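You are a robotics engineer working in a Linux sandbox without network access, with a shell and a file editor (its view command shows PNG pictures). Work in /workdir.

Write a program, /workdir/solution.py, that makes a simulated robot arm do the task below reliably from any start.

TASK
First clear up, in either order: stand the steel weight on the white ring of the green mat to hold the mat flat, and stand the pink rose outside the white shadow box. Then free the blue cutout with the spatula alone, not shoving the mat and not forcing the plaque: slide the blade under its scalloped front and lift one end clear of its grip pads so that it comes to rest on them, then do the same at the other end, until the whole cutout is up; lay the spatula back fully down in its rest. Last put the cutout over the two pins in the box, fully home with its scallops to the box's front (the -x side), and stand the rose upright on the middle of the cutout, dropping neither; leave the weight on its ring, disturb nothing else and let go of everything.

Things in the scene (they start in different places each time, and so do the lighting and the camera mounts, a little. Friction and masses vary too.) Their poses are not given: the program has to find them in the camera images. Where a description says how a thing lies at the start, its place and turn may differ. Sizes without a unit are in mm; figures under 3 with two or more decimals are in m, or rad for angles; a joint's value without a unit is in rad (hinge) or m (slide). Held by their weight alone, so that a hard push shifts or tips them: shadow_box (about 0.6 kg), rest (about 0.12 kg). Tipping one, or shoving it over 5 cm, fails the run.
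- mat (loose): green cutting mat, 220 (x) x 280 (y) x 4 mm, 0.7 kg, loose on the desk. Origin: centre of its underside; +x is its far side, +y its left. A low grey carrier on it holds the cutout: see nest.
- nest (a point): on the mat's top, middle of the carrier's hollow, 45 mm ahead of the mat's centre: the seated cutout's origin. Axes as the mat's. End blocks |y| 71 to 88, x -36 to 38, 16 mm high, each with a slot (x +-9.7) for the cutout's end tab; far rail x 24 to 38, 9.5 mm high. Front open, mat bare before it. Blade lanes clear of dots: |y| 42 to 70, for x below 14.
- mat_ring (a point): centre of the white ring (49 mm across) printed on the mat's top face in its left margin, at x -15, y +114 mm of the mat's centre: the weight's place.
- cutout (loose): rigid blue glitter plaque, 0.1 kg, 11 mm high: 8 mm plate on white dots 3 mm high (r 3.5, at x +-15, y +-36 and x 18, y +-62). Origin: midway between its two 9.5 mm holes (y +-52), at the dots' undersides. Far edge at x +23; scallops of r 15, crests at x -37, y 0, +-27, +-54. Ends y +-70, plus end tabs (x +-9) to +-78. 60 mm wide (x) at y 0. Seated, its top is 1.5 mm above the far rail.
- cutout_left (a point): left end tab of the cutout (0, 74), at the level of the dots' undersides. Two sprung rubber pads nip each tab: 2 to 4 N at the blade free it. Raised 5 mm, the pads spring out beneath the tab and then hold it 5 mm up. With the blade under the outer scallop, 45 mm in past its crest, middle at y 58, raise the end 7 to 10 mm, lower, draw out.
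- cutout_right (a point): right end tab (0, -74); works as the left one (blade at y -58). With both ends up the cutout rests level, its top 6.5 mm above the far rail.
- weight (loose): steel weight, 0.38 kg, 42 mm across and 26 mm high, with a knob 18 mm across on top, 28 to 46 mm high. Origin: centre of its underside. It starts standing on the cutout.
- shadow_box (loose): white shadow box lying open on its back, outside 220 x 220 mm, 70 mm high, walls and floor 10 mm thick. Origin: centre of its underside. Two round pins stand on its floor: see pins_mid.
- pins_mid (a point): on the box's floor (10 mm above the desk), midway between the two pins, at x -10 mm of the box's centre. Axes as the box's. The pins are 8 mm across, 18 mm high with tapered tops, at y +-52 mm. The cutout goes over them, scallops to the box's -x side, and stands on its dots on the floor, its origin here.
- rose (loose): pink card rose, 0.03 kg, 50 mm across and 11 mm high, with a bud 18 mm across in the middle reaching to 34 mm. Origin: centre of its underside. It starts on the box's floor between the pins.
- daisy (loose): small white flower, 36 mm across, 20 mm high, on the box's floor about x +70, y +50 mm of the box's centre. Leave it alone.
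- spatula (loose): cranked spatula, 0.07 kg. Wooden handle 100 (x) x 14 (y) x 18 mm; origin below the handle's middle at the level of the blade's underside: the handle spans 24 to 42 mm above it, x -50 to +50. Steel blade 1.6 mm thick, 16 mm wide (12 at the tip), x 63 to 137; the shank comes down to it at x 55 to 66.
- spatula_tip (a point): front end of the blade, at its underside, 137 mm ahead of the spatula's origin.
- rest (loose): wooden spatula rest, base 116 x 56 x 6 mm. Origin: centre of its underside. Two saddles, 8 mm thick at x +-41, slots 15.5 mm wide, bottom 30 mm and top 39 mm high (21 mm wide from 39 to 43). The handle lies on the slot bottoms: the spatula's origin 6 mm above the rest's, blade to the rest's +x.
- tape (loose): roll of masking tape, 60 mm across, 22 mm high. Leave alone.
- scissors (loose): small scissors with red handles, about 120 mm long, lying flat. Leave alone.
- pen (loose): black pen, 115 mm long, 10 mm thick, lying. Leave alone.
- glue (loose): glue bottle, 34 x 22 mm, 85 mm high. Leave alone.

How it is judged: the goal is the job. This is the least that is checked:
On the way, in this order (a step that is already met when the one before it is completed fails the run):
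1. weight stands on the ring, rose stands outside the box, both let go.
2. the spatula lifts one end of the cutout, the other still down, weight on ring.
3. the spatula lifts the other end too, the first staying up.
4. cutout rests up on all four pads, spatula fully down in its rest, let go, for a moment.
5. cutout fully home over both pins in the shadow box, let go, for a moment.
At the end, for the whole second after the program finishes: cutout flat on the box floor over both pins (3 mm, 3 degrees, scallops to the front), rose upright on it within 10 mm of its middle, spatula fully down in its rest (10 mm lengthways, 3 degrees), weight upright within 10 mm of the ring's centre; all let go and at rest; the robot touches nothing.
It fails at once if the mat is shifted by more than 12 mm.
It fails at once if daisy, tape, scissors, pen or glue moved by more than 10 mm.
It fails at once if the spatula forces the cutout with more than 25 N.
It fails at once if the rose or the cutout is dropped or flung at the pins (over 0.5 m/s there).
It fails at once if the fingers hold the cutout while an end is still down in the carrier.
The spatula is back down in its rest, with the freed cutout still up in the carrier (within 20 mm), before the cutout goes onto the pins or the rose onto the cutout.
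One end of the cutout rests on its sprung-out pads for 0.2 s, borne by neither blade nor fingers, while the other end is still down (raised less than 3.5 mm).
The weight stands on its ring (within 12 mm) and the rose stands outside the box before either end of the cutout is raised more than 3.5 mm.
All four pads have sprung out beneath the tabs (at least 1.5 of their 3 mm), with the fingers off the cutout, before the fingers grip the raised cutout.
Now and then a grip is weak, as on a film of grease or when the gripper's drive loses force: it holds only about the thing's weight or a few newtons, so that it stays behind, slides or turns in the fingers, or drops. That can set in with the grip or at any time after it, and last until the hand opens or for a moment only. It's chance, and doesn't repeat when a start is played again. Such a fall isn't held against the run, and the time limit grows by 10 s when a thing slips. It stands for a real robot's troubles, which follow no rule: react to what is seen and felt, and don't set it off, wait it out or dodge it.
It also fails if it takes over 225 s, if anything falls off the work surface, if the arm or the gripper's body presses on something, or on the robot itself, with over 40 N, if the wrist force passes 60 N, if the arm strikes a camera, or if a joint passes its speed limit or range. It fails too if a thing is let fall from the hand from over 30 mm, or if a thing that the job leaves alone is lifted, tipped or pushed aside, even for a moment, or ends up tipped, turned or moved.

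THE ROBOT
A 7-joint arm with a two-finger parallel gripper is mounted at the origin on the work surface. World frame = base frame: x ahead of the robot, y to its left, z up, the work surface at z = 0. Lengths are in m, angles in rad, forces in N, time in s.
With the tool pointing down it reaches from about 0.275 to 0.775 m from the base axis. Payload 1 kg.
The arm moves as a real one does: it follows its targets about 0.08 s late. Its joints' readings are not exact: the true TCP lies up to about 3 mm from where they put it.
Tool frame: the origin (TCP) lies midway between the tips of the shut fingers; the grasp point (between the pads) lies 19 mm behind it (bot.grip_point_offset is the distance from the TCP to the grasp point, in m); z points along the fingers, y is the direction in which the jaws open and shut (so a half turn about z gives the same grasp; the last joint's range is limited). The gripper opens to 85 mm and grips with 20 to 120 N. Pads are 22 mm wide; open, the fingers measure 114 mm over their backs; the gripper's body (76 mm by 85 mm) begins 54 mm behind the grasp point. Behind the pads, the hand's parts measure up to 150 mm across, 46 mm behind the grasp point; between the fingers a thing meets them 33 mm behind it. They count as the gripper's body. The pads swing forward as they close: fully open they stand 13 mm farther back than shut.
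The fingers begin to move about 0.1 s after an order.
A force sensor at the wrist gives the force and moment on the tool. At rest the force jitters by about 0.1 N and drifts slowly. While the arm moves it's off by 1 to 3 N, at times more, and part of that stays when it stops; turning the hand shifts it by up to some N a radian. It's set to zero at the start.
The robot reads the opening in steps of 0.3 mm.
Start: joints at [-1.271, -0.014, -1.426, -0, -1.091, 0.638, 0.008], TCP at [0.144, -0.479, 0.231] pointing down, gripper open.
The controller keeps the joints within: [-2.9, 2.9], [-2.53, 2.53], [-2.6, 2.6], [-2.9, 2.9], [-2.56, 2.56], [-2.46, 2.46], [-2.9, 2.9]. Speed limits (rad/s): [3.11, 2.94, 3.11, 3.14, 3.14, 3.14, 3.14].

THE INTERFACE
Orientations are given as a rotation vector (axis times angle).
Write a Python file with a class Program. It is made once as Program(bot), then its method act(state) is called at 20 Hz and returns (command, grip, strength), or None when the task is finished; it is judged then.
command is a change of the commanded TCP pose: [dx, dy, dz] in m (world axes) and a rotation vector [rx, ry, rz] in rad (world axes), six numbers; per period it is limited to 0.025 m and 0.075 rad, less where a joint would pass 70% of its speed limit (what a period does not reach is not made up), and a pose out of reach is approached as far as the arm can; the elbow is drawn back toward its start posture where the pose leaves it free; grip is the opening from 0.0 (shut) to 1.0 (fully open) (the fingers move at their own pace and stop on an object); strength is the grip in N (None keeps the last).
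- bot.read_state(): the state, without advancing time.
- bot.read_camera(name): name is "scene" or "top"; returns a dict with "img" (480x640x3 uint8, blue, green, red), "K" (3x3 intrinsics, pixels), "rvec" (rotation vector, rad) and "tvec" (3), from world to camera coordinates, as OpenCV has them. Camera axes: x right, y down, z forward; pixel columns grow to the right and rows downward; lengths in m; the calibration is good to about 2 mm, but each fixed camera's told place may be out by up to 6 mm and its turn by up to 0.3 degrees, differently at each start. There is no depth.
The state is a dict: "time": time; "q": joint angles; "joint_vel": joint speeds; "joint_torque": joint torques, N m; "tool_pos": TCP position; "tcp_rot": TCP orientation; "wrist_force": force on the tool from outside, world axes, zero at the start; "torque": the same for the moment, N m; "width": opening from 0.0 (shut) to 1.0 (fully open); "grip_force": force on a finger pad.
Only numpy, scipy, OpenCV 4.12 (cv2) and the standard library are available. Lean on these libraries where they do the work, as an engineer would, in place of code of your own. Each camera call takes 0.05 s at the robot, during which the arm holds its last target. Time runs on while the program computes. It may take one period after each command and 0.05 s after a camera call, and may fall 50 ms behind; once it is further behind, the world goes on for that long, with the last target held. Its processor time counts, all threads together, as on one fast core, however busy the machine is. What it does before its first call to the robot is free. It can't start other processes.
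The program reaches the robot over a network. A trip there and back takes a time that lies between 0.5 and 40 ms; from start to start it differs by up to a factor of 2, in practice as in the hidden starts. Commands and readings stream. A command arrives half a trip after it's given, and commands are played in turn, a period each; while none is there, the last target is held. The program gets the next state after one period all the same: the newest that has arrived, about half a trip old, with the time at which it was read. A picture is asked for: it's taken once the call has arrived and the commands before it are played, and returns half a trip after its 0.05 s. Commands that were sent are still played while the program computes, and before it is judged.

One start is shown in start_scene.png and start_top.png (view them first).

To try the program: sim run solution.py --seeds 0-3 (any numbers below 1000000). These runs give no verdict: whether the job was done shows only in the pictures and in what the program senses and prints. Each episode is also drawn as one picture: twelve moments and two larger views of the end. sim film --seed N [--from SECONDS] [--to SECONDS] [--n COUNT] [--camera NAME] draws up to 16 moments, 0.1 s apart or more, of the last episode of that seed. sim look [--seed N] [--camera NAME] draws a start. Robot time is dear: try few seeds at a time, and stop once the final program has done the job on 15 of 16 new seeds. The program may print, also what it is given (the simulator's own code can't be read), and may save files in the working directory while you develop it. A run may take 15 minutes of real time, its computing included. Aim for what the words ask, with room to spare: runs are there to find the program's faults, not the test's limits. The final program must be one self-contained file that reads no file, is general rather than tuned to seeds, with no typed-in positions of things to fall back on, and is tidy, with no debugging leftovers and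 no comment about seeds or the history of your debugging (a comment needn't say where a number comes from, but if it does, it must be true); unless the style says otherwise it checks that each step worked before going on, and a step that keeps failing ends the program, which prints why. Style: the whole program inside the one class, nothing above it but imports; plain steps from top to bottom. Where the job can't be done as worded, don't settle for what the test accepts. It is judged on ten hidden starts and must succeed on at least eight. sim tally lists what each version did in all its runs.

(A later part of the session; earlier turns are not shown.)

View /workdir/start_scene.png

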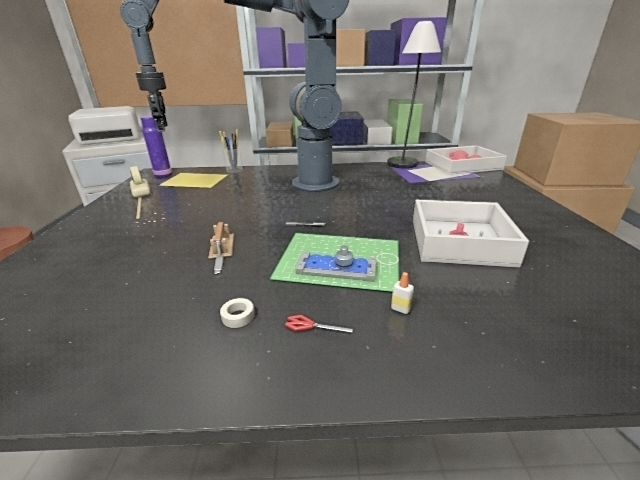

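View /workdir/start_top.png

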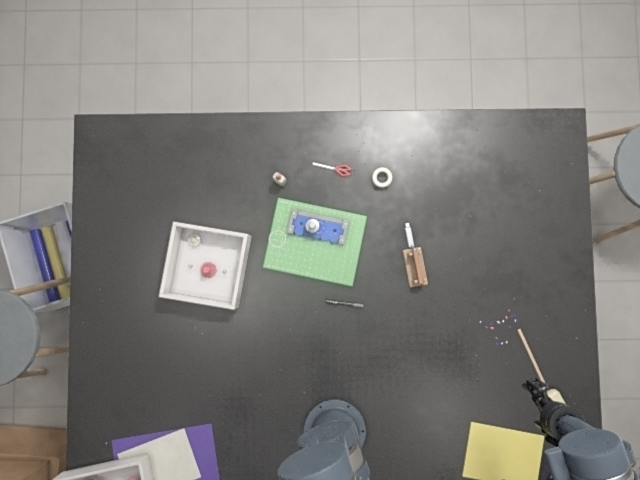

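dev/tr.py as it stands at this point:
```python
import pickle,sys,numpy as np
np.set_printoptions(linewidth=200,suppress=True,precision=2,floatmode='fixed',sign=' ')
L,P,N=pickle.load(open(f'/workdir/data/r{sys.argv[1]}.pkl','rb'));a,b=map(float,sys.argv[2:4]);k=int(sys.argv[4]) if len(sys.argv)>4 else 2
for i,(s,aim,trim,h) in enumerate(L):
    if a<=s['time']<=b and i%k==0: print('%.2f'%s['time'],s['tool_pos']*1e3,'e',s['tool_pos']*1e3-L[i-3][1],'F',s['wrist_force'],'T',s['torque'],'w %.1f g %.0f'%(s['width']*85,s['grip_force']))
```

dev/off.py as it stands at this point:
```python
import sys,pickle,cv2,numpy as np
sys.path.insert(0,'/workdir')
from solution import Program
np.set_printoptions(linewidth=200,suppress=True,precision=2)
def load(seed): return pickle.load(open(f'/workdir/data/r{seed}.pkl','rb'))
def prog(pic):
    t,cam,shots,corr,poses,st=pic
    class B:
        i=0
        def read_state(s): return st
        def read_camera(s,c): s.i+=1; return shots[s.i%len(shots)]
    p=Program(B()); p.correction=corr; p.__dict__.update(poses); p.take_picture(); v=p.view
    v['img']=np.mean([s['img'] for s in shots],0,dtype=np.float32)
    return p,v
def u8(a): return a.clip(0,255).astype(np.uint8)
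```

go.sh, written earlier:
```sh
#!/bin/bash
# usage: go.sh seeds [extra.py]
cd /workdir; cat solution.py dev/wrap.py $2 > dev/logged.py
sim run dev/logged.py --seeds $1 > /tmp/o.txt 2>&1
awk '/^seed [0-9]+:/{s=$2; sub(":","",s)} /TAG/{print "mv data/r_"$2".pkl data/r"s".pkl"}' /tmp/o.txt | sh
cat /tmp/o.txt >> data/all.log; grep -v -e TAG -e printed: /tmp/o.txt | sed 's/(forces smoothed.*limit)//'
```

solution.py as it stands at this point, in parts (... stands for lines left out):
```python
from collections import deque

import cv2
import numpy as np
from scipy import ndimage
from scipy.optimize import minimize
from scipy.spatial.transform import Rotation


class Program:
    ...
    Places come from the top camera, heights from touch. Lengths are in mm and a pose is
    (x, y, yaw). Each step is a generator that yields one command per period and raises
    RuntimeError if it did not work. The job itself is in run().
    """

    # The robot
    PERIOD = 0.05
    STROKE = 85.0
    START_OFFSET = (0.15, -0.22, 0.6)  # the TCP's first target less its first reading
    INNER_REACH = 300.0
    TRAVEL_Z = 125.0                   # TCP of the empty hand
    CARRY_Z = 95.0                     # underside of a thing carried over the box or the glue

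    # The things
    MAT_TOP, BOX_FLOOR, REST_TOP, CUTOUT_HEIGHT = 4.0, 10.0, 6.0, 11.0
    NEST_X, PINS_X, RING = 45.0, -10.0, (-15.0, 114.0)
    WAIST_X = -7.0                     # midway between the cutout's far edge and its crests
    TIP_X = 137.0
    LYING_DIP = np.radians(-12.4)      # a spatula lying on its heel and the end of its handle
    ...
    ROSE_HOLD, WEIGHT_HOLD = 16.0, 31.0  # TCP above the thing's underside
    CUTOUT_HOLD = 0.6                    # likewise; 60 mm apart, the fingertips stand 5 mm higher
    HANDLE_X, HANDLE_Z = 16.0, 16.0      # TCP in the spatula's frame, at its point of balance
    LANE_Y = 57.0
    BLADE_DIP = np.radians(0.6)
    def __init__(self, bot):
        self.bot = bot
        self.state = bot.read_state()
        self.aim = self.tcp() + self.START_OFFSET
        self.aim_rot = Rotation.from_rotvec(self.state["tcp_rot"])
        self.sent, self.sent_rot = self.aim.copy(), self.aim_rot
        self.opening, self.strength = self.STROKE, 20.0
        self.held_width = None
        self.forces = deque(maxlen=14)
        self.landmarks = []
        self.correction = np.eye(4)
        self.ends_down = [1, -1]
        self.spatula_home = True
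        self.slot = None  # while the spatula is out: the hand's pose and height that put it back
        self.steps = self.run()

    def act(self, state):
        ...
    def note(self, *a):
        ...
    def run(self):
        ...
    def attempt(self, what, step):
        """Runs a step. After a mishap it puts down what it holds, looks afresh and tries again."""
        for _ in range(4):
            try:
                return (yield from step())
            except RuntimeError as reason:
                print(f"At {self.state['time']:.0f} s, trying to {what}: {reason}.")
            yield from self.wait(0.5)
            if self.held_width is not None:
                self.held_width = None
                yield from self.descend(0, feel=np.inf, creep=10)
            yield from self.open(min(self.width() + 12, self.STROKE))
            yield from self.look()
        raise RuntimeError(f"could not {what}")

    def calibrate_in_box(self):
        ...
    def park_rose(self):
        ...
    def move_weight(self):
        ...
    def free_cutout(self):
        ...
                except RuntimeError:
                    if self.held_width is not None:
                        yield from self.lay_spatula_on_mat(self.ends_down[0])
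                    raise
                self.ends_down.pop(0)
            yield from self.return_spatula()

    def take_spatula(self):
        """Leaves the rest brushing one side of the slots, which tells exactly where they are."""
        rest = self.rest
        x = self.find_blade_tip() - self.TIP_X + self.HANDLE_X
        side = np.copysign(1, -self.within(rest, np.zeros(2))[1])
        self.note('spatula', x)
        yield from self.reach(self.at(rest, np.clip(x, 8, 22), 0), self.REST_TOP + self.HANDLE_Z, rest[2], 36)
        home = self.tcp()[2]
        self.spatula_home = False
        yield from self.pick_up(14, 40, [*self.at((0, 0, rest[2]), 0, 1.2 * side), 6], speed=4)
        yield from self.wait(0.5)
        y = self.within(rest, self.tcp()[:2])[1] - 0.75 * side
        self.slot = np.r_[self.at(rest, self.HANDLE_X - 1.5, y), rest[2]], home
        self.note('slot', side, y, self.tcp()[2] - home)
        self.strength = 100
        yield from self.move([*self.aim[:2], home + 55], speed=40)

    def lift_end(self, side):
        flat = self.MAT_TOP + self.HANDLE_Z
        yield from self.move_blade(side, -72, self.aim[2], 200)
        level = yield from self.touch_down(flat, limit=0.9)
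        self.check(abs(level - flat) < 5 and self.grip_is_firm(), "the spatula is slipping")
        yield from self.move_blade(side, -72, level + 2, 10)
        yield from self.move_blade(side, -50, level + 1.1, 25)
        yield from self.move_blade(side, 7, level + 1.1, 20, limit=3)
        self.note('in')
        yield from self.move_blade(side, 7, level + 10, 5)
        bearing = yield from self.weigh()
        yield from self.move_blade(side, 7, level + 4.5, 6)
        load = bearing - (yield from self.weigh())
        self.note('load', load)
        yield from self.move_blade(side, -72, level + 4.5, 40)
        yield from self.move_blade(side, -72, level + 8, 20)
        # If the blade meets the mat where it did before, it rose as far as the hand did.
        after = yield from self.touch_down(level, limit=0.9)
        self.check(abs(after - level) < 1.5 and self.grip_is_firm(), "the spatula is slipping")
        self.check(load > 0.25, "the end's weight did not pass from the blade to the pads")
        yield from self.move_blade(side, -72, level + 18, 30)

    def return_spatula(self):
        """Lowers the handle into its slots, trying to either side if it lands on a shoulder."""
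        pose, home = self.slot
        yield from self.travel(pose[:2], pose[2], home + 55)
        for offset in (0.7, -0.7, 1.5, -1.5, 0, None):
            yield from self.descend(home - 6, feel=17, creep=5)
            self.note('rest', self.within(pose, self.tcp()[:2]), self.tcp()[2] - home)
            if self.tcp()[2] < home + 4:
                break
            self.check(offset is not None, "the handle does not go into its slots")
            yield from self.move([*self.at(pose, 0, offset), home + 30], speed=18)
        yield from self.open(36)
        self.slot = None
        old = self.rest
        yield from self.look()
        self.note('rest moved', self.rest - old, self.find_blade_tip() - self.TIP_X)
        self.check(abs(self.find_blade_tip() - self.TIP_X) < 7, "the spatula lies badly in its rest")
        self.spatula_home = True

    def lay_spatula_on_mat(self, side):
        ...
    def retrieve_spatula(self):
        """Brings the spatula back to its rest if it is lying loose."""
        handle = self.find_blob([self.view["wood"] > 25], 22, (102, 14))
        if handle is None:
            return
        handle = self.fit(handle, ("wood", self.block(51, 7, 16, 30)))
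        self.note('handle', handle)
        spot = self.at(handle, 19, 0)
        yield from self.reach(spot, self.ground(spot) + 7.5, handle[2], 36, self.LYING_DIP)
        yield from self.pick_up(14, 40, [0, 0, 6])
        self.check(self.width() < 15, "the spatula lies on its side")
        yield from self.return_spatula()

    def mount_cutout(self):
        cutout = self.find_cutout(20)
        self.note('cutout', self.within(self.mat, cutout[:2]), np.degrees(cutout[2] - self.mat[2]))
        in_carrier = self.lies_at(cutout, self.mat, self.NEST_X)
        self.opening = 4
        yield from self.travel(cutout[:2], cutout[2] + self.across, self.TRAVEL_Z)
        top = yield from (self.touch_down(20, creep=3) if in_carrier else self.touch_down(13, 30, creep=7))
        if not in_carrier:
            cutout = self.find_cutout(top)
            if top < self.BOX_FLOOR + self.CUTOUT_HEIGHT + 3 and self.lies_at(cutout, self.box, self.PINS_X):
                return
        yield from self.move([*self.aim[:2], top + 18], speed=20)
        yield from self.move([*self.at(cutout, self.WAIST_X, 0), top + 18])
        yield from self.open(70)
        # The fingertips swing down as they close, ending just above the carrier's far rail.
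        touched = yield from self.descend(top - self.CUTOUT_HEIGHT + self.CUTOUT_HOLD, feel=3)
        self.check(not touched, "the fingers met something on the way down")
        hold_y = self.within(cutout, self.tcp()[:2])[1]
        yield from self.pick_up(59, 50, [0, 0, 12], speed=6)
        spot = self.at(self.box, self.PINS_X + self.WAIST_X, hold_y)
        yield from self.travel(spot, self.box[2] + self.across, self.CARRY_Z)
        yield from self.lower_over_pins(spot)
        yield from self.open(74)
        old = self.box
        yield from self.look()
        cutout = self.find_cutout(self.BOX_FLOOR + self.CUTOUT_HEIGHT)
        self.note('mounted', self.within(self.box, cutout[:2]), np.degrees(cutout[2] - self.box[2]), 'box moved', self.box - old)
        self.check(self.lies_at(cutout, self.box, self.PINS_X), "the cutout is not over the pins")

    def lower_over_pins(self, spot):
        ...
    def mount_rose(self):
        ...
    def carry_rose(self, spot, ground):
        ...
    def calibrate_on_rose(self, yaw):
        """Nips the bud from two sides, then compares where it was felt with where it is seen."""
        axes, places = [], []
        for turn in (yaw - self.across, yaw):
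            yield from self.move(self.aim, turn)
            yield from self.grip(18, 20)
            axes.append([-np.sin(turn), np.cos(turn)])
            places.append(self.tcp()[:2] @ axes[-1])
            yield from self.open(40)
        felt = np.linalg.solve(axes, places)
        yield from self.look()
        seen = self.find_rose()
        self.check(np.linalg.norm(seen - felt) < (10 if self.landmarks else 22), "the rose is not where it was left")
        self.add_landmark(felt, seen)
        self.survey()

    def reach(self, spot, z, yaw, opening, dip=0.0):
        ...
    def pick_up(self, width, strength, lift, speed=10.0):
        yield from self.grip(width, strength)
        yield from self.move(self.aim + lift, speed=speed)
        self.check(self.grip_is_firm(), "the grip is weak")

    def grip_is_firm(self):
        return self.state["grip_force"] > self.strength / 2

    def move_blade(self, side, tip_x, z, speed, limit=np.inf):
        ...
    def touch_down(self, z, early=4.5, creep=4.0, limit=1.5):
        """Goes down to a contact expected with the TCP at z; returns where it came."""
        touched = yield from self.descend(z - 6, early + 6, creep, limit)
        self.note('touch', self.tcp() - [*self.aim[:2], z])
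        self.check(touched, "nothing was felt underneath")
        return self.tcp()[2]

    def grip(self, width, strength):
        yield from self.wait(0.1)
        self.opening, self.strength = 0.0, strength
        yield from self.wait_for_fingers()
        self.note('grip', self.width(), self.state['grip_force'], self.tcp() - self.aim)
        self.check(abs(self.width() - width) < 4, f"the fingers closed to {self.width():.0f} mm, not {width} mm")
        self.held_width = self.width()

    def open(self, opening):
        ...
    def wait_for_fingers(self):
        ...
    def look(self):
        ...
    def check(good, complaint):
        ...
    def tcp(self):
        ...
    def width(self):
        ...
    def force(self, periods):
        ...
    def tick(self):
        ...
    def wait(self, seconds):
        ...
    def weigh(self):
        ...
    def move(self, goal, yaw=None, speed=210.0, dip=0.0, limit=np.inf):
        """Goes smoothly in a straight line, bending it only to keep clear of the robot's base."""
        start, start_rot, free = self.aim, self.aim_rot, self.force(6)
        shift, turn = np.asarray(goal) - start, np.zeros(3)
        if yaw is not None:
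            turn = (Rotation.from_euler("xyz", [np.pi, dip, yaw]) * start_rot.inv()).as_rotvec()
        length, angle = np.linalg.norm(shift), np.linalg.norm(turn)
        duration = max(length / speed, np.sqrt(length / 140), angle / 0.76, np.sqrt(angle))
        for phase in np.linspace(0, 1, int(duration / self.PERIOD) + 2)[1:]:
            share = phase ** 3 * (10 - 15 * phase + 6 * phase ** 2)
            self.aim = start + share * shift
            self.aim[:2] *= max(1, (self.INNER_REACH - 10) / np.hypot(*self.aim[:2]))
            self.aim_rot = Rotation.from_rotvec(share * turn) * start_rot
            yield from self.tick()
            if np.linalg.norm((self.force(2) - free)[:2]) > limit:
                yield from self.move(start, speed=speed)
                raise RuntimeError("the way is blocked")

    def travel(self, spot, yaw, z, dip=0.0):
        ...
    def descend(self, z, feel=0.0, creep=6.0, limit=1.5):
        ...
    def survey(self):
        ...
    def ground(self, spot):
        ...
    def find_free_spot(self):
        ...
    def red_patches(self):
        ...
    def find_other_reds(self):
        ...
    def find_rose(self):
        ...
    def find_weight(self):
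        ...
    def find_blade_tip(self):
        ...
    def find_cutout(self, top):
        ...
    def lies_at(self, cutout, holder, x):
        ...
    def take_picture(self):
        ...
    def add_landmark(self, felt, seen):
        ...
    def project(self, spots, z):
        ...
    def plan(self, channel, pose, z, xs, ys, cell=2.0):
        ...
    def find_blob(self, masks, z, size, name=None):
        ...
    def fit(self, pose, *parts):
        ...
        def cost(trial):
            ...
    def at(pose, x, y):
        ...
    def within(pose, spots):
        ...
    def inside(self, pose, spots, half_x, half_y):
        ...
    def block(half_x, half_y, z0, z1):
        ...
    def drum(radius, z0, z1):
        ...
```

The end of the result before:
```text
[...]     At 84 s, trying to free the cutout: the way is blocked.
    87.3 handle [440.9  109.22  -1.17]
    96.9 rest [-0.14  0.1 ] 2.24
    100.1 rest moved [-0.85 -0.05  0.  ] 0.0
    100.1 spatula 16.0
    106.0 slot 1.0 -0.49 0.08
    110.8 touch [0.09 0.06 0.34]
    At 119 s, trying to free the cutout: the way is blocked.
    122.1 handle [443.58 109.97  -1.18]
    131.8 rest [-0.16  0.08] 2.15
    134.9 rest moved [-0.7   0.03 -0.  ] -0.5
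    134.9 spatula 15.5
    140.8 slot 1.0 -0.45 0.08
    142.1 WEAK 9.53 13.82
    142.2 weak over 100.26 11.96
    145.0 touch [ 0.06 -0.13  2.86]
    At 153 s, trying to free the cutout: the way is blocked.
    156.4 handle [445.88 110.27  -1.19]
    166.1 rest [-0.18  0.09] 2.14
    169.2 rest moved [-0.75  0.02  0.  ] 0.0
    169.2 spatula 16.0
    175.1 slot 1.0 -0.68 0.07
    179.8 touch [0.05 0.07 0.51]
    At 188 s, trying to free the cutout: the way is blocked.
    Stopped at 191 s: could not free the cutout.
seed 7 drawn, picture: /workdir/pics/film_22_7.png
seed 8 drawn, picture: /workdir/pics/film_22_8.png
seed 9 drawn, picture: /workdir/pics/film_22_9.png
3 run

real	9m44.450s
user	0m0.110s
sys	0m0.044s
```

```bash
cd /workdir; python3 dev/tr.py 9 68.8 72 3; echo; python3 dev/tr.py 9 75.5 79 2; echo;python3 dev/tr.py 9 103.3 107.5 3; echo; python3 dev/tr.py 9 140.6 142.6 2; cat > dev/t6.py <<'E'
from off import *
rows=[]
for seed,i in((8,-1),(9,2),(9,4),(9,6)):
    L,P,N=load(seed); rows.append(P[i][2][0]['img'][130:390,110:530])
cv2.imwrite('/workdir/pics/z1.png',cv2.resize(np.vstack([np.hstack(rows[:2]),np.hstack(rows[2:])]),None,fx=2,fy=2,interpolation=cv2.INTER_CUBIC))
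E
python3 dev/t6.py; sim film --seed 8 --from 25.7 --to 28 --n 12
```

View /workdir/pics/z1.png

```text
68.86 [ 394.38  293.82   22.10] e [-0.16  0.14  0.10] F [-1.47  3.36 -0.16] T [-0.03 -0.02 -0.03] w 35.9 g 0
69.01 [ 394.38  293.82   22.10] e [-0.16  0.14  0.10] F [-1.86  3.42 -0.33] T [-0.03 -0.01 -0.03] w 20.2 g 0
69.16 [ 394.49  293.90   22.17] e [-0.05  0.22  0.17] F [-2.93  3.00  7.41] T [-0.15  0.19 -0.04] w 13.3 g 41
69.31 [ 394.46  293.88   22.10] e [-0.08  0.20  0.10] F [-1.81  3.38 -0.62] T [-0.04 -0.01 -0.03] w 13.6 g 20
69.46 [ 394.46  293.89   22.11] e [-0.08  0.20  0.06] F [-1.87  3.63 -0.26] T [-0.03 -0.02 -0.04] w 13.8 g 2
69.61 [ 394.47  293.90   22.11] e [-0.06  0.15 -0.21] F [-1.91  3.73 -0.20] T [-0.00 -0.03 -0.03] w 13.8 g 2
69.76 [ 394.46  293.89   22.10] e [-0.06  0.03 -0.80] F [-2.01  3.72 -0.28] T [-0.02 -0.02 -0.03] w 13.8 g 2
69.91 [ 394.47  293.89   22.11] e [-0.03 -0.15 -1.66] F [-2.16  3.33 -0.17] T [-0.03 -0.02 -0.03] w 13.8 g 2
70.06 [ 394.10  293.60   22.11] e [-0.38 -0.64 -2.71] F [-1.50  3.46 -0.37] T [ 0.01 -0.05 -0.04] w 13.8 g 2
70.21 [ 392.59  292.66   22.06] e [-1.86 -1.80 -3.83] F [-1.74  3.35 -0.44] T [-0.01 -0.03 -0.04] w 13.8 g 2
70.36 [ 393.06  293.56   24.46] e [-1.36 -1.08 -2.38] F [-1.51  3.52 -1.22] T [-0.01 -0.06 -0.04] w 13.0 g 44
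70.51 [ 393.91  294.50   26.79] e [-0.49 -0.28 -0.74] F [-1.57  2.95 -1.24] T [-0.08 -0.04 -0.03] w 13.0 g 44
70.66 [ 394.06  294.73   27.58] e [-0.34 -0.12 -0.31] F [-1.72  3.08 -1.19] T [-0.07 -0.04 -0.03] w 13.0 g 44
70.81 [ 394.10  294.79   27.82] e [-0.29 -0.08 -0.18] F [-1.84  3.25 -1.17] T [-0.09 -0.03 -0.03] w 13.0 g 44
70.96 [ 394.15  294.84   27.91] e [-0.24 -0.03 -0.09] F [-1.68  3.14 -1.32] T [-0.08 -0.02 -0.03] w 13.0 g 44
71.11 [ 394.18  294.87   27.96] e [-0.22  0.00 -0.04] F [-1.94  3.11 -1.18] T [-0.07 -0.02 -0.02] w 13.0 g 44
71.26 [ 394.19  294.87   27.99] e [-0.20  0.00 -0.01] F [-1.80  3.12 -1.26] T [-0.07 -0.03 -0.03] w 13.0 g 44
71.41 [ 394.21  294.90   28.03] e [-0.18  0.03 -0.00] F [-1.88  3.21 -1.32] T [-0.08 -0.03 -0.04] w 12.0 g 100
71.56 [ 393.96  294.72   29.24] e [-0.43 -0.15 -0.32] F [-2.13  3.98 -1.20] T [-0.03 -0.03 -0.04] w 12.0 g 100
71.71 [ 393.94  294.69   34.28] e [-0.46 -0.18 -0.47] F [-2.19  4.00 -1.44] T [-0.04 -0.03 -0.04] w 12.0 g 100
71.86 [ 394.16  294.85   43.35] e [-0.24 -0.02 -0.24] F [-2.40  3.36 -1.66] T [-0.03 -0.02 -0.04] w 12.0 g 100

75.51 [ 372.25  110.46   22.09] e [ 0.06 -0.04  0.21] F [-1.52  3.36  0.76] T [-0.05 -0.17 -0.02] w 12.0 g 100
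75.61 [ 372.25  110.45   22.10] e [ 0.05 -0.06 -0.26] F [-1.57  3.34  0.91] T [-0.04 -0.14 -0.03] w 12.0 g 100
75.71 [ 372.25  110.46   22.10] e [ 0.05 -0.04 -0.26] F [-1.58  3.29  0.56] T [-0.04 -0.15 -0.03] w 12.0 g 100
75.81 [ 372.26  110.46   22.10] e [ 0.06 -0.05 -0.43] F [-1.66  3.21  0.68] T [-0.05 -0.14 -0.04] w 12.0 g 100
75.91 [ 372.24  110.45   22.09] e [ 0.05 -0.05 -1.82] F [-1.69  3.23  0.78] T [-0.05 -0.15 -0.03] w 12.0 g 100
76.01 [ 372.25  110.45   22.10] e [ 0.02 -0.05 -2.00] F [-1.36  3.12  0.71] T [-0.05 -0.18 -0.03] w 12.0 g 100
76.11 [ 371.76  110.30   22.12] e [-1.21 -0.15 -1.95] F [-0.91  3.07  0.98] T [-0.06 -0.32 -0.02] w 12.0 g 100
76.21 [ 372.09  110.02   22.82] e [-3.07 -0.27 -1.16] F [-1.88  3.23 -0.50] T [-0.04 -0.02 -0.03] w 12.0 g 100
76.31 [ 376.72  110.00   23.58] e [-2.03 -0.04 -0.25] F [-1.12  3.91 -1.22] T [-0.02 -0.02 -0.02] w 12.0 g 100
76.41 [ 382.25  109.76   23.73] e [-0.92  0.04  0.09] F [-1.27  3.12 -1.19] T [-0.02 -0.02 -0.02] w 12.0 g 100
76.51 [ 387.04  109.36   23.42] e [-0.55 -0.06 -0.04] F [-1.43  3.08 -1.30] T [-0.02 -0.03 -0.03] w 12.0 g 100
76.61 [ 390.77  109.03   23.10] e [-0.41 -0.13 -0.21] F [-1.40  3.17 -1.20] T [-0.03 -0.05 -0.02] w 12.0 g 100
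76.71 [ 393.07  108.86   22.98] e [-0.30 -0.15 -0.25] F [-1.43  3.67 -1.50] T [-0.03 -0.04 -0.03] w 12.0 g 100
76.81 [ 393.87  108.84   23.01] e [-0.24 -0.12 -0.18] F [-1.39  3.58 -0.79] T [-0.01 -0.03 -0.02] w 12.0 g 100
76.91 [ 393.88  108.84   23.03] e [-0.26 -0.12 -0.16] F [-1.51  3.28 -0.84] T [-0.02 -0.03 -0.03] w 12.0 g 100
77.01 [ 393.94  108.85   23.04] e [-0.28 -0.10 -0.16] F [-1.35  3.22 -0.41] T [-0.03 -0.02 -0.02] w 12.0 g 100
77.11 [ 394.04  108.88   23.07] e [-0.44 -0.05 -0.12] F [-1.43  3.22 -0.70] T [-0.02 -0.02 -0.03] w 12.0 g 100
77.21 [ 394.75  108.93   23.36] e [-0.26  0.04  0.16] F [-1.64  3.31 -0.89] T [-0.04 -0.03 -0.02] w 12.0 g 100
77.31 [ 395.81  108.85   23.44] e [-0.07  0.02  0.24] F [-1.49  3.88 -0.83] T [-0.02 -0.01 -0.03] w 12.0 g 100
77.41 [ 397.02  108.73   23.33] e [-0.12 -0.01  0.14] F [-1.32  3.38 -0.83] T [-0.03 -0.03 -0.04] w 12.0 g 100
77.51 [ 398.61  108.60   23.24] e [-0.18 -0.02  0.04] F [-1.66  3.09 -1.17] T [-0.03 -0.02 -0.03] w 12.0 g 100
77.61 [ 400.64  108.44   23.20] e [-0.20 -0.04  0.01] F [-1.57  3.44 -0.42] T [-0.03 -0.03 -0.02] w 12.0 g 100
77.71 [ 403.09  108.28   23.21] e [-0.19 -0.02  0.02] F [-1.83  2.67 -1.68] T [-0.03 -0.03 -0.01] w 12.0 g 100
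77.81 [ 405.86  108.11   23.20] e [-0.22 -0.00  0.00] F [-1.78  3.69 -1.01] T [-0.04 -0.03 -0.02] w 12.0 g 100
77.91 [ 408.03  107.68   23.10] e [-1.14 -0.21 -0.09] F [-5.80  4.47  0.42] T [ 0.18  0.72  0.05] w 12.0 g 100
78.01 [ 408.51  107.03   22.73] e [-4.03 -0.62 -0.46] F [-12.72   5.31   5.47] T [ 0.46  1.47  0.19] w 12.0 g 101
78.11 [ 411.05  107.11   22.75] e [-3.22 -0.42 -0.45] F [-10.12   4.47   4.46] T [ 0.18  1.20  0.02] w 12.0 g 101
78.21 [ 411.22  107.12   22.77] e [-2.60 -0.45 -0.42] F [-10.37   4.44   4.44] T [ 0.17  1.19  0.01] w 12.0 g 101
78.31 [ 411.22  107.11   22.78] e [-1.23 -0.55 -0.41] F [-10.24   4.36   4.23] T [ 0.16  1.19  0.01] w 12.0 g 101
78.41 [ 411.02  107.04   23.08] e [ 0.95 -0.79 -0.11] F [-5.60  4.65  1.75] T [ 0.21  0.58  0.07] w 12.0 g 100
78.51 [ 410.08  107.23   23.10] e [ 3.20 -0.83 -0.09] F [-0.49  3.22 -1.22] T [-0.03 -0.07 -0.03] w 12.0 g 100
78.61 [ 405.37  107.56   23.01] e [ 2.05 -0.74 -0.19] F [-1.15  2.68 -1.42] T [-0.03 -0.02 -0.03] w 12.0 g 100
78.71 [ 400.78  108.15   23.09] e [ 0.90 -0.40 -0.11] F [-1.54  3.09 -1.29] T [-0.03 -0.02 -0.02] w 12.0 g 100
78.81 [ 397.54  108.69   23.31] e [ 0.48 -0.06  0.11] F [-1.32  3.22 -0.53] T [-0.02 -0.01 -0.03] w 12.0 g 100
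78.91 [ 395.46  109.02   23.43] e [ 0.30  0.14  0.24] F [-1.18  3.18 -0.98] T [-0.02 -0.02 -0.02] w 12.0 g 100

103.36 [ 396.93  294.69   22.10] e [ 0.02 -0.18  0.10] F [-1.57  3.66 -0.01] T [-0.02 -0.00 -0.04] w 35.9 g 0
103.51 [ 396.94  294.70   22.10] e [ 0.03 -0.17  0.10] F [-1.55  3.77 -0.07] T [-0.02 -0.01 -0.05] w 35.9 g 0
103.66 [ 396.93  294.71   22.09] e [ 0.03 -0.17  0.09] F [-1.64  3.72  0.00] T [-0.03 -0.01 -0.03] w 27.6 g 0
103.81 [ 397.05  294.79   22.16] e [ 0.14 -0.08  0.16] F [-2.04  2.85  7.54] T [-0.20  0.10 -0.03] w 13.3 g 41
103.96 [ 397.05  294.79   22.17] e [ 0.14 -0.09  0.17] F [-2.28  2.90  7.24] T [-0.18  0.11 -0.04] w 13.3 g 41
104.11 [ 397.04  294.78   22.16] e [ 0.14 -0.09  0.14] F [-2.24  2.85  7.21] T [-0.18  0.11 -0.03] w 13.3 g 41
104.26 [ 397.05  294.79   22.16] e [ 0.15 -0.12 -0.03] F [-2.23  2.98  7.23] T [-0.18  0.12 -0.04] w 13.3 g 41
104.41 [ 397.05  294.78   22.16] e [ 0.16 -0.23 -0.51] F [-2.31  2.99  7.24] T [-0.18  0.12 -0.01] w 13.3 g 41
104.56 [ 397.05  294.79   22.17] e [ 0.18 -0.38 -1.29] F [-2.21  2.78  7.32] T [-0.19  0.12 -0.01] w 13.3 g 41
104.71 [ 397.05  294.79   22.16] e [ 0.20 -0.57 -2.30] F [-2.12  2.76  7.28] T [-0.18  0.12  0.00] w 13.3 g 41
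104.86 [ 397.02  294.87   22.17] e [ 0.20 -0.71 -3.37] F [-0.56  2.43  6.74] T [-0.29 -0.15 -0.03] w 13.3 g 41
105.01 [ 396.93  295.01   22.17] e [ 0.13 -0.76 -4.37] F [-0.39  2.62  6.31] T [-0.25 -0.20 -0.04] w 13.3 g 41
105.16 [ 396.73  295.08   22.17] e [-0.05 -0.85 -5.16] F [-0.01  3.43  5.66] T [-0.06 -0.27 -0.04] w 13.3 g 41
105.31 [ 396.55  295.09   22.17] e [-0.22 -0.94 -5.63] F [-0.20  4.00  5.54] T [-0.01 -0.28 -0.04] w 13.3 g 41
105.46 [ 396.49  295.09   22.18] e [-0.28 -0.97 -5.80] F [-0.15  3.69  5.73] T [-0.01 -0.29 -0.04] w 13.3 g 41
105.61 [ 396.48  295.09   22.18] e [-0.28 -0.97 -5.82] F [-0.23  3.90  5.65] T [-0.01 -0.31 -0.04] w 13.3 g 41
105.76 [ 396.47  295.08   22.17] e [-0.29 -0.98 -5.83] F [-0.09  3.77  5.59] T [-0.01 -0.29 -0.06] w 13.3 g 41
105.91 [ 396.47  295.09   22.17] e [-0.30 -0.98 -5.83] F [-0.31  3.85  5.43] T [-0.01 -0.30 -0.04] w 13.3 g 41
106.06 [ 396.45  295.07   22.36] e [-0.32 -0.99 -5.64] F [-1.06  4.18  1.87] T [ 0.02 -0.14 -0.04] w 12.2 g 97
106.21 [ 394.66  293.86   22.98] e [-2.10 -2.21 -5.72] F [-1.59  3.94 -0.93] T [-0.04  0.00 -0.04] w 12.2 g 97
106.36 [ 395.36  294.74   29.10] e [-1.41 -1.33 -3.48] F [-1.54  3.74 -0.51] T [-0.02 -0.04 -0.02] w 12.2 g 97
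106.51 [ 396.45  295.66   39.09] e [-0.31 -0.40 -1.23] F [-1.96  4.39 -1.29] T [-0.03 -0.03 -0.04] w 12.2 g 97
106.66 [ 396.76  295.92   50.30] e [-0.00 -0.15 -0.41] F [-2.02  3.98 -1.08] T [-0.03 -0.02 -0.03] w 12.2 g 97
106.81 [ 396.95  296.05   61.51] e [ 0.18 -0.01  0.00] F [-1.81  3.64 -1.10] T [-0.03 -0.03 -0.04] w 12.2 g 97
106.96 [ 397.04  296.12   70.55] e [ 0.28  0.06  0.22] F [-2.93  4.11 -1.56] T [-0.03 -0.02 -0.03] w 12.2 g 97
107.11 [ 396.98  296.07   75.76] e [ 0.21  0.00  0.22] F [-2.18  3.57 -1.13] T [-0.02 -0.03 -0.03] w 12.2 g 97
107.26 [ 396.77  295.91   77.09] e [ 0.00 -0.15  0.02] F [-2.15  4.14 -0.88] T [-0.04 -0.03 -0.04] w 12.2 g 97
107.41 [ 396.52  295.73   77.55] e [-0.13  0.61  0.45] F [-1.79  3.79 -1.66] T [-0.03 -0.04 -0.04] w 12.2 g 97

140.63 [ 396.03  295.05   22.17] e [-0.35 -0.96 -5.83] F [-0.28  3.26  5.46] T [-0.05 -0.30 -0.02] w 13.3 g 41
140.73 [ 396.04  295.04   22.17] e [-0.34 -0.97 -5.83] F [-0.51  3.39  5.61] T [-0.05 -0.31 -0.03] w 13.3 g 41
140.83 [ 396.04  295.06   22.18] e [-0.34 -0.95 -5.82] F [-0.40  3.33  5.63] T [-0.06 -0.31 -0.03] w 13.3 g 41
140.93 [ 396.00  295.05   22.36] e [-0.38 -0.97 -5.64] F [-1.00  3.39  2.00] T [ 0.03 -0.14 -0.03] w 12.2 g 97
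141.03 [ 395.08  294.35   22.43] e [-1.30 -1.66 -5.79] F [-1.08  3.21 -0.40] T [-0.01 -0.12 -0.03] w 12.2 g 97
141.13 [ 394.10  293.86   24.29] e [-2.28 -2.15 -5.27] F [-2.06  3.75 -1.38] T [-0.04 -0.01 -0.03] w 12.2 g 97
141.23 [ 394.95  294.69   29.10] e [-1.43 -1.32 -3.48] F [-2.21  3.85 -1.55] T [-0.03 -0.03 -0.03] w 12.2 g 97
141.33 [ 395.80  295.41   35.57] e [-0.58 -0.60 -1.78] F [-2.04  4.14 -0.43] T [-0.02 -0.03 -0.03] w 12.2 g 97
141.43 [ 396.22  295.73   42.74] e [-0.17 -0.29 -0.85] F [-2.05  3.94 -2.14] T [-0.05 -0.02 -0.03] w 12.2 g 97
141.53 [ 396.38  295.86   50.30] e [ 0.00 -0.15 -0.41] F [-2.47  3.57 -1.10] T [-0.02 -0.01 -0.04] w 12.2 g 97
141.63 [ 396.51  295.96   57.90] e [ 0.13 -0.06 -0.12] F [-2.49  4.28 -1.12] T [-0.04 -0.03 -0.05] w 12.2 g 97
141.73 [ 396.62  296.03   64.88] e [ 0.24  0.02  0.10] F [-2.34  3.66 -0.49] T [-0.03 -0.03 -0.02] w 12.2 g 97
141.83 [ 396.66  296.07   70.56] e [ 0.27  0.06  0.22] F [-1.83  3.94 -1.00] T [-0.03 -0.04 -0.04] w 12.2 g 97
141.93 [ 396.63  296.05   74.51] e [ 0.25  0.03  0.25] F [-1.54  3.28 -1.45] T [-0.03 -0.04 -0.03] w 12.2 g 97
142.03 [ 396.53  295.97   76.58] e [ 0.15 -0.05  0.18] F [-1.66  3.88 -0.68] T [-0.03 -0.02 -0.04] w 13.0 g 51
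142.13 [ 396.38  295.86   77.10] e [-0.00 -0.15  0.03] F [-1.84  3.69 -1.07] T [-0.04 -0.03 -0.04] w 13.8 g 5
142.23 [ 396.24  295.75   77.11] e [-0.13 -0.12  0.01] F [-1.53  3.78 -1.45] T [-0.04 -0.03 -0.05] w 12.0 g 100
142.33 [ 396.21  294.90   78.88] e [ 0.17  2.21  1.78] F [-2.10  4.63 -0.90] T [ 0.04 -0.05 -0.03] w 12.0 g 100
142.43 [ 395.92  286.38   79.97] e [ 0.91  3.60  2.87] F [-1.00  5.00 -0.78] T [ 0.05 -0.04 -0.04] w 12.0 g 100
142.53 [ 393.61  267.53   78.72] e [ 0.44  2.50  1.62] F [-1.50  3.42 -1.10] T [ 0.00 -0.03 -0.03] w 12.0 g 100
picture: /workdir/pics/part_0_8.png
```

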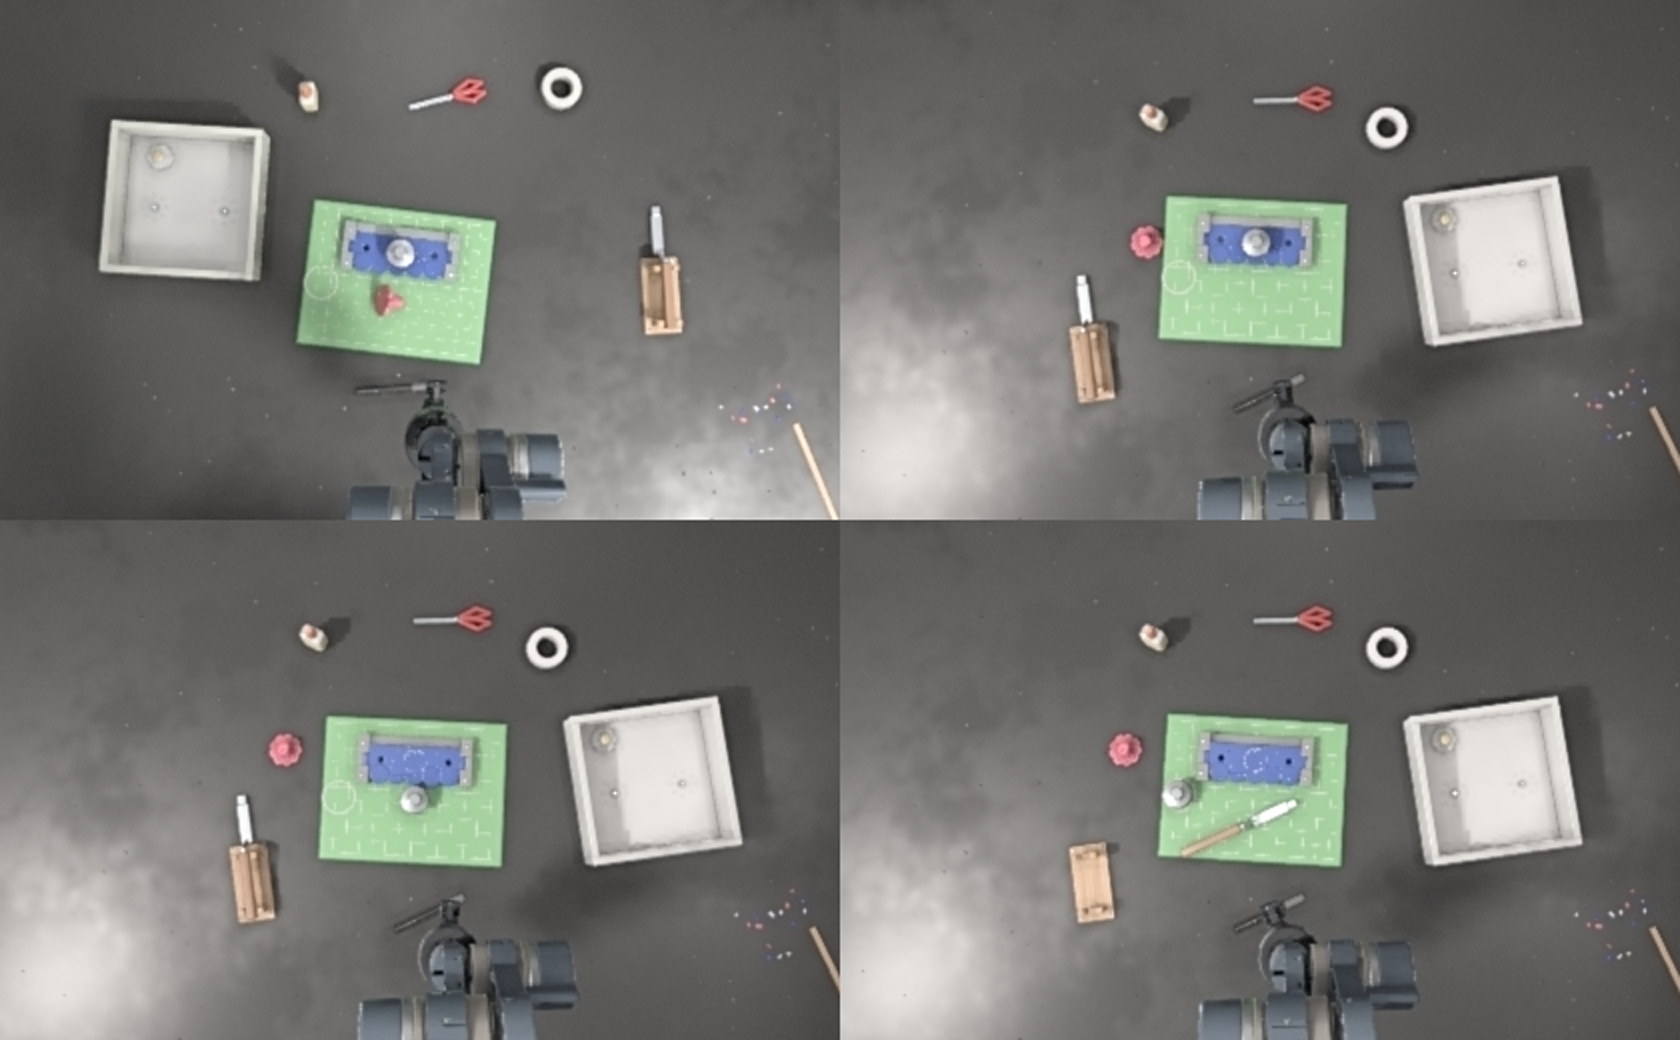

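```bash
cd /workdir; cat > /tmp/ed.py <<'E'
s=open('solution.py').read()
def rep(a,b):
    global s
    assert s.count(a)==1,(a,s.count(a)); s=s.replace(a,b)
rep('''            yield from self.wait(0.5)
            if self.held_width is not None:
                self.held_width = None
                yield from self.descend(0, feel=np.inf, creep=10)
''','')
rep("After a mishap it puts down what it holds, looks","After a mishap it lets go, looks")
rep('''        yield from self.grip(width, strength)
        yield from self.move(self.aim + lift, speed=speed)
        self.check(self.grip_is_firm(), "the grip is weak")
''','''        """Grips lightly, as closing presses the thing down, and firmly once it is off the ground."""
        start = self.aim
        yield from self.grip(width)
        firm = True
        for command in self.move(start + lift, speed=speed):
            yield command
            firm &= self.grip_is_firm()
        if not firm:
            yield from self.move(start, speed=speed)
            raise RuntimeError("the grip is weak")
        self.note('lifted', self.tcp() - self.aim, self.width())
        self.strength = strength
''')
rep('self.state["grip_force"] > self.strength / 2','self.state["grip_force"] > 0.6 * self.LIGHT_GRIP')
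rep('def grip(self, width, strength):','def grip(self, width):'); rep('= 0.0, strength','= 0.0, self.LIGHT_GRIP'); rep('self.STROKE, 20.0','self.STROKE, self.LIGHT_GRIP')
rep('    STROKE = 85.0\n','    STROKE = 85.0\n    LIGHT_GRIP = 20.0\n')
rep('self.grip(18, 20)','self.grip(18)')
rep('abs(self.width() - width) < 4,','-4 < self.width() - width < 2,')
rep('pick_up(59, 50','pick_up(60, 50')
rep('''        self.check(self.width() < 15, "the spatula lies on its side")\n''','')
a=s.index('    def take_spatula'); b=s.index('    def lift_end')
s=s[:a]+'''    def take_spatula(self):
        """Leaves the rest brushing one side of the slots, which tells exactly where they are."""
        rest = self.rest
        x = self.find_blade_tip() - self.TIP_X + self.HANDLE_X
        outward = np.copysign(1.2, -self.within(rest, np.zeros(2))[1])
        self.note('spatula', x)
        yield from self.reach(self.at(rest, np.clip(x, 8, 22), 0), self.REST_TOP + self.HANDLE_Z, rest[2], 36)
        self.spatula_home = False
        home, slot_y, play = self.tcp()[2], 0.0, 0.75
        goal = self.aim + [*self.at((0, 0, rest[2]), 0, outward), 6]
        for command in chain(self.pick_up(14, 100, goal - self.aim, speed=4), self.wait(0.5),
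                             self.move([*goal[:2], home + 55], speed=40)):
            yield command
            if self.tcp()[2] < home + 9:
                y = self.within(rest, self.tcp()[:2])[1]
                slot_y = np.clip(slot_y, y - play, y + play)
                self.slot = np.r_[self.at(rest, self.HANDLE_X - 1, slot_y), rest[2]], home
        self.note('slot', outward, slot_y)

'''+s[b:]
rep('from collections import deque\n','from collections import deque\nfrom itertools import chain\n')
rep('if self.tcp()[2] < home + 4:','if self.tcp()[2] < home + 6.5:')
s=s.replace('level + 1.1','level + 0.9')
rep('''        duration = max(length / speed, np.sqrt(length / 140), angle / 0.76, np.sqrt(angle))
''','''        nearest = max(np.hypot(*np.linspace(start, goal).T[:2]).min(), self.INNER_REACH)
        wrist_turn = angle + np.hypot(*shift[:2]) / nearest
        duration = max(length / speed, np.sqrt(length / 140), angle / 0.76, np.sqrt(angle), wrist_turn / 1.05)
''')
open('solution.py','w').write(s)
E
python3 /tmp/ed.py
cat > dev/p1.py <<'E'
PLANS={(523,46):[(50,3.6,66,.4)],(645,5):[(50,5.6,66,.4)],(560,-47):[(100,3.8,13.9,99)]}
E
time dev/go.sh 9-11 "dev/inj.py dev/p1.py"
```

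```text
seed 9: stopped at 143.59 s: the force at the wrist passed 60 N (143.59 s, 0.77 s of it while the program computed)
  peaks : {'wrist_N': 60.92, 'joint_speed': 0.42}
    15.0 cal [ 517.18 -303.04] [6.37 2.89] 0j
    20.1 lifted [-2.61  0.83 -5.48] 17.01
    26.2 touch [-0.12  0.04  0.33]
    36.1 cal [583.77 239.93] [7.8 2.9] (0.0003-0.0025j)
    36.1 weight [556.07  36.32] [515.95  42.76  -0.07] [ 520.11 -315.34    0.11] [381.61 292.03   0.12]
    40.7 lifted [-2.14 -0.39 -4.77] 17.01
    44.7 touch [-0.13 -0.02  0.31]
    47.6 weight off [-0.67 -0.6 ]
    47.6 spatula 13.0
    52.8 WEAK 3.42 13.82
    53.8 weak over 27.06 13.55
    At 56 s, trying to free the cutout: the grip is weak.
    58.8 spatula 12.5
    62.8 WEAK 9.53 13.82
    64.0 weak over 26.17 13.29
    At 66 s, trying to free the cutout: the grip is weak.
    68.8 spatula 13.5
    74.2 lifted [-0.12 -0.4  -0.23] 13.55
    76.0 slot 1.2 0.37
    79.6 touch [ 0.1  -0.01  0.33]
    87.8 load 1.18
    91.7 touch [-0.06  0.    0.1 ]
    95.3 touch [ 0.13 -0.07  0.12]
    103.5 load 0.83
    107.5 touch [-0.06 -0.13  0.1 ]
    113.6 rest [-0.08 -0.16] 0.23
    116.7 rest moved [-0.29  0.55 -0.01] 0.0
    116.7 cutout [45.8  -0.21] 0.06
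    122.2 touch [-0.05 -0.16  1.95]
    128.0 lifted [-0.18 -0.03 -0.05] 58.46
    129.7 INJECT 50 66
    129.9 WEAK 0.0 64.84
    At 130 s, trying to put the cutout over the pins: it slipped out of the fingers.
    130.4 weak over 0.0 50.49
    133.2 cutout [ -10.1 -208.7] -62.56
    141.4 touch [-0.1  -0.15 -0.22]
seed 10: ran (144.87 s, 1.0 s of it while the program computed)
  peaks : {'wrist_N': 10.45, 'joint_speed': 0.42}
    18.7 cal [605.92 322.71] [ 0.92 -0.1 ] 0j
    24.2 lifted [-2.06 -1.05 -5.68] 17.01
    30.2 touch [-0.13 -0.09  0.21]
    40.2 cal [ 664.05 -196.1 ] [-1.75  1.09] (-0.0027-0.0046j)
    40.2 weight [690.15  18.9 ] [645.48   3.9   -0.1 ] [611.66 328.31   0.17] [ 443.97 -254.68    0.2 ]
    45.4 lifted [-1.57  0.07 -4.41] 17.01
    49.2 touch [-0.01 -0.15  0.28]
    52.5 weight off [ 0.04 -2.68]
    52.5 spatula 17.5
    58.6 lifted [-0.27 -0.13 -0.22] 13.55
    60.4 slot -1.2 -0.67
    64.3 touch [ 0.12 -0.04  1.18]
    72.5 load 0.65
    76.4 touch [-0.43 -0.15  0.32]
    79.8 touch [ 0.14 -0.15  1.02]
    88.0 load 0.91
    91.9 touch [-0.38 -0.03  0.17]
    97.8 rest [-0.06 -0.02] 0.24
    100.9 rest moved [ 0.9  -1.2  -0.01] -2.0
    100.9 cutout [45.78  0.03] 0.2
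    106.3 touch [ 0.54 -0.1   2.5 ]
    112.1 lifted [-0.21 -0.04 -0.26] 58.46
    115.7 INJECT 50 66
    115.9 WEAK 0.0 64.84
    At 116 s, trying to put the cutout over the pins: it slipped out of the fingers.
    116.4 weak over 0.0 50.49
    120.2 cutout [-76.68 315.66] 15.9
    127.0 touch [-0.02 -0.21 10.56]
    133.4 lifted [-2.66  0.74 -6.37] 17.01
    139.4 touch [-0.02 -0.18  0.12]
    143.1 rose off [-0.16  0.33]
    Done after 143 s.
seed 11: ran (196.71 s, 1.31 s of it while the program computed)
  peaks : {'wrist_N': 11.0, 'joint_speed': 0.67}
    18.8 cal [597.63 339.84] [-7.69 -1.04] 0j
    24.1 WEAK 6.96 17.54
    At 25 s, trying to stand the rose outside the box: the grip is weak.
    25.1 weak over 3.44 17.81
    33.5 WEAK 1.95 17.81
    At 35 s, trying to stand the rose outside the box: the grip is weak.
    35.1 weak over 1.97 17.81
    44.2 lifted [-2.09 -0.99 -5.68] 17.01
    50.7 touch [-0.03 -0.1  -0.45]
    60.2 cal [ 495.71 -236.13] [-6.51 -1.24] (-0+0.002j)
    60.2 weight [614.83 -55.12] [567.22 -46.11  -0.33] [617.54 341.85   0.11] [ 433.81 -430.47    0.01]
    65.1 lifted [-1.39  0.04 -3.61] 17.27
    69.0 touch [-0.12  0.04  0.32]
    72.0 weight off [-1.29 -3.09]
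    72.0 spatula 15.0
    78.6 lifted [-0.79  0.51 -2.31] 13.55
    80.3 slot -1.2 -0.56
    80.9 INJECT 100 13.9
    81.1 WEAK 3.56 13.82
    86.6 touch [-0.15 -0.12 -6.06]
    90.2 weak over 1.57 13.82
    At 91 s, trying to free the cutout: nothing was felt underneath.
    93.4 handle [512.61  37.84  -1.43]
    97.7 lifted [-2.99 -0.81 -4.76] 13.55
    103.7 rest [-0.13 -0.3 ] 2.37
    107.5 rest moved [-0.75  0.47 -0.01] 0.0
    107.5 spatula 16.0
    113.7 lifted [-0.75  0.56 -2.32] 13.55
    115.4 slot -1.2 -0.5
    120.2 touch [0.11 0.03 0.56]
    128.4 load 1.0
    132.3 touch [-0.41  0.11  0.3 ]
    135.8 touch [ 0.09 -0.29  0.34]
    144.0 load 1.1
    147.9 touch [-0.25 -0.04  0.29]
    154.3 rest [-0.06 -0.03] 0.22
    158.2 rest moved [ 0.41 -1.06 -0.01] -1.0
    158.2 cutout [45.82  0.42] 0.34
    163.3 touch [-0.05 -0.18  2.18]
    169.1 lifted [-0.17 -0.36 -0.02] 58.46
    176.4 pins [-0.14  0.06  3.49]
    180.3 mounted [-9.91 -0.82] -0.19 box moved [0.04 0.03 0.  ]
    185.1 lifted [-1.71  0.68 -3.38] 17.01
    191.1 touch [-0.13  0.07  0.86]
    194.8 rose off [-0.27 -0.09]
    Done after 195 s.
seed 9 drawn, picture: /workdir/pics/film_25_9.png
seed 10 drawn, picture: /workdir/pics/film_25_10.png
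seed 11 drawn, picture: /workdir/pics/film_25_11.png
3 run
mv: cannot stat 'data/r_903195.pkl': No such file or directory

real	8m52.883s
user	0m0.108s
sys	0m0.030s
```

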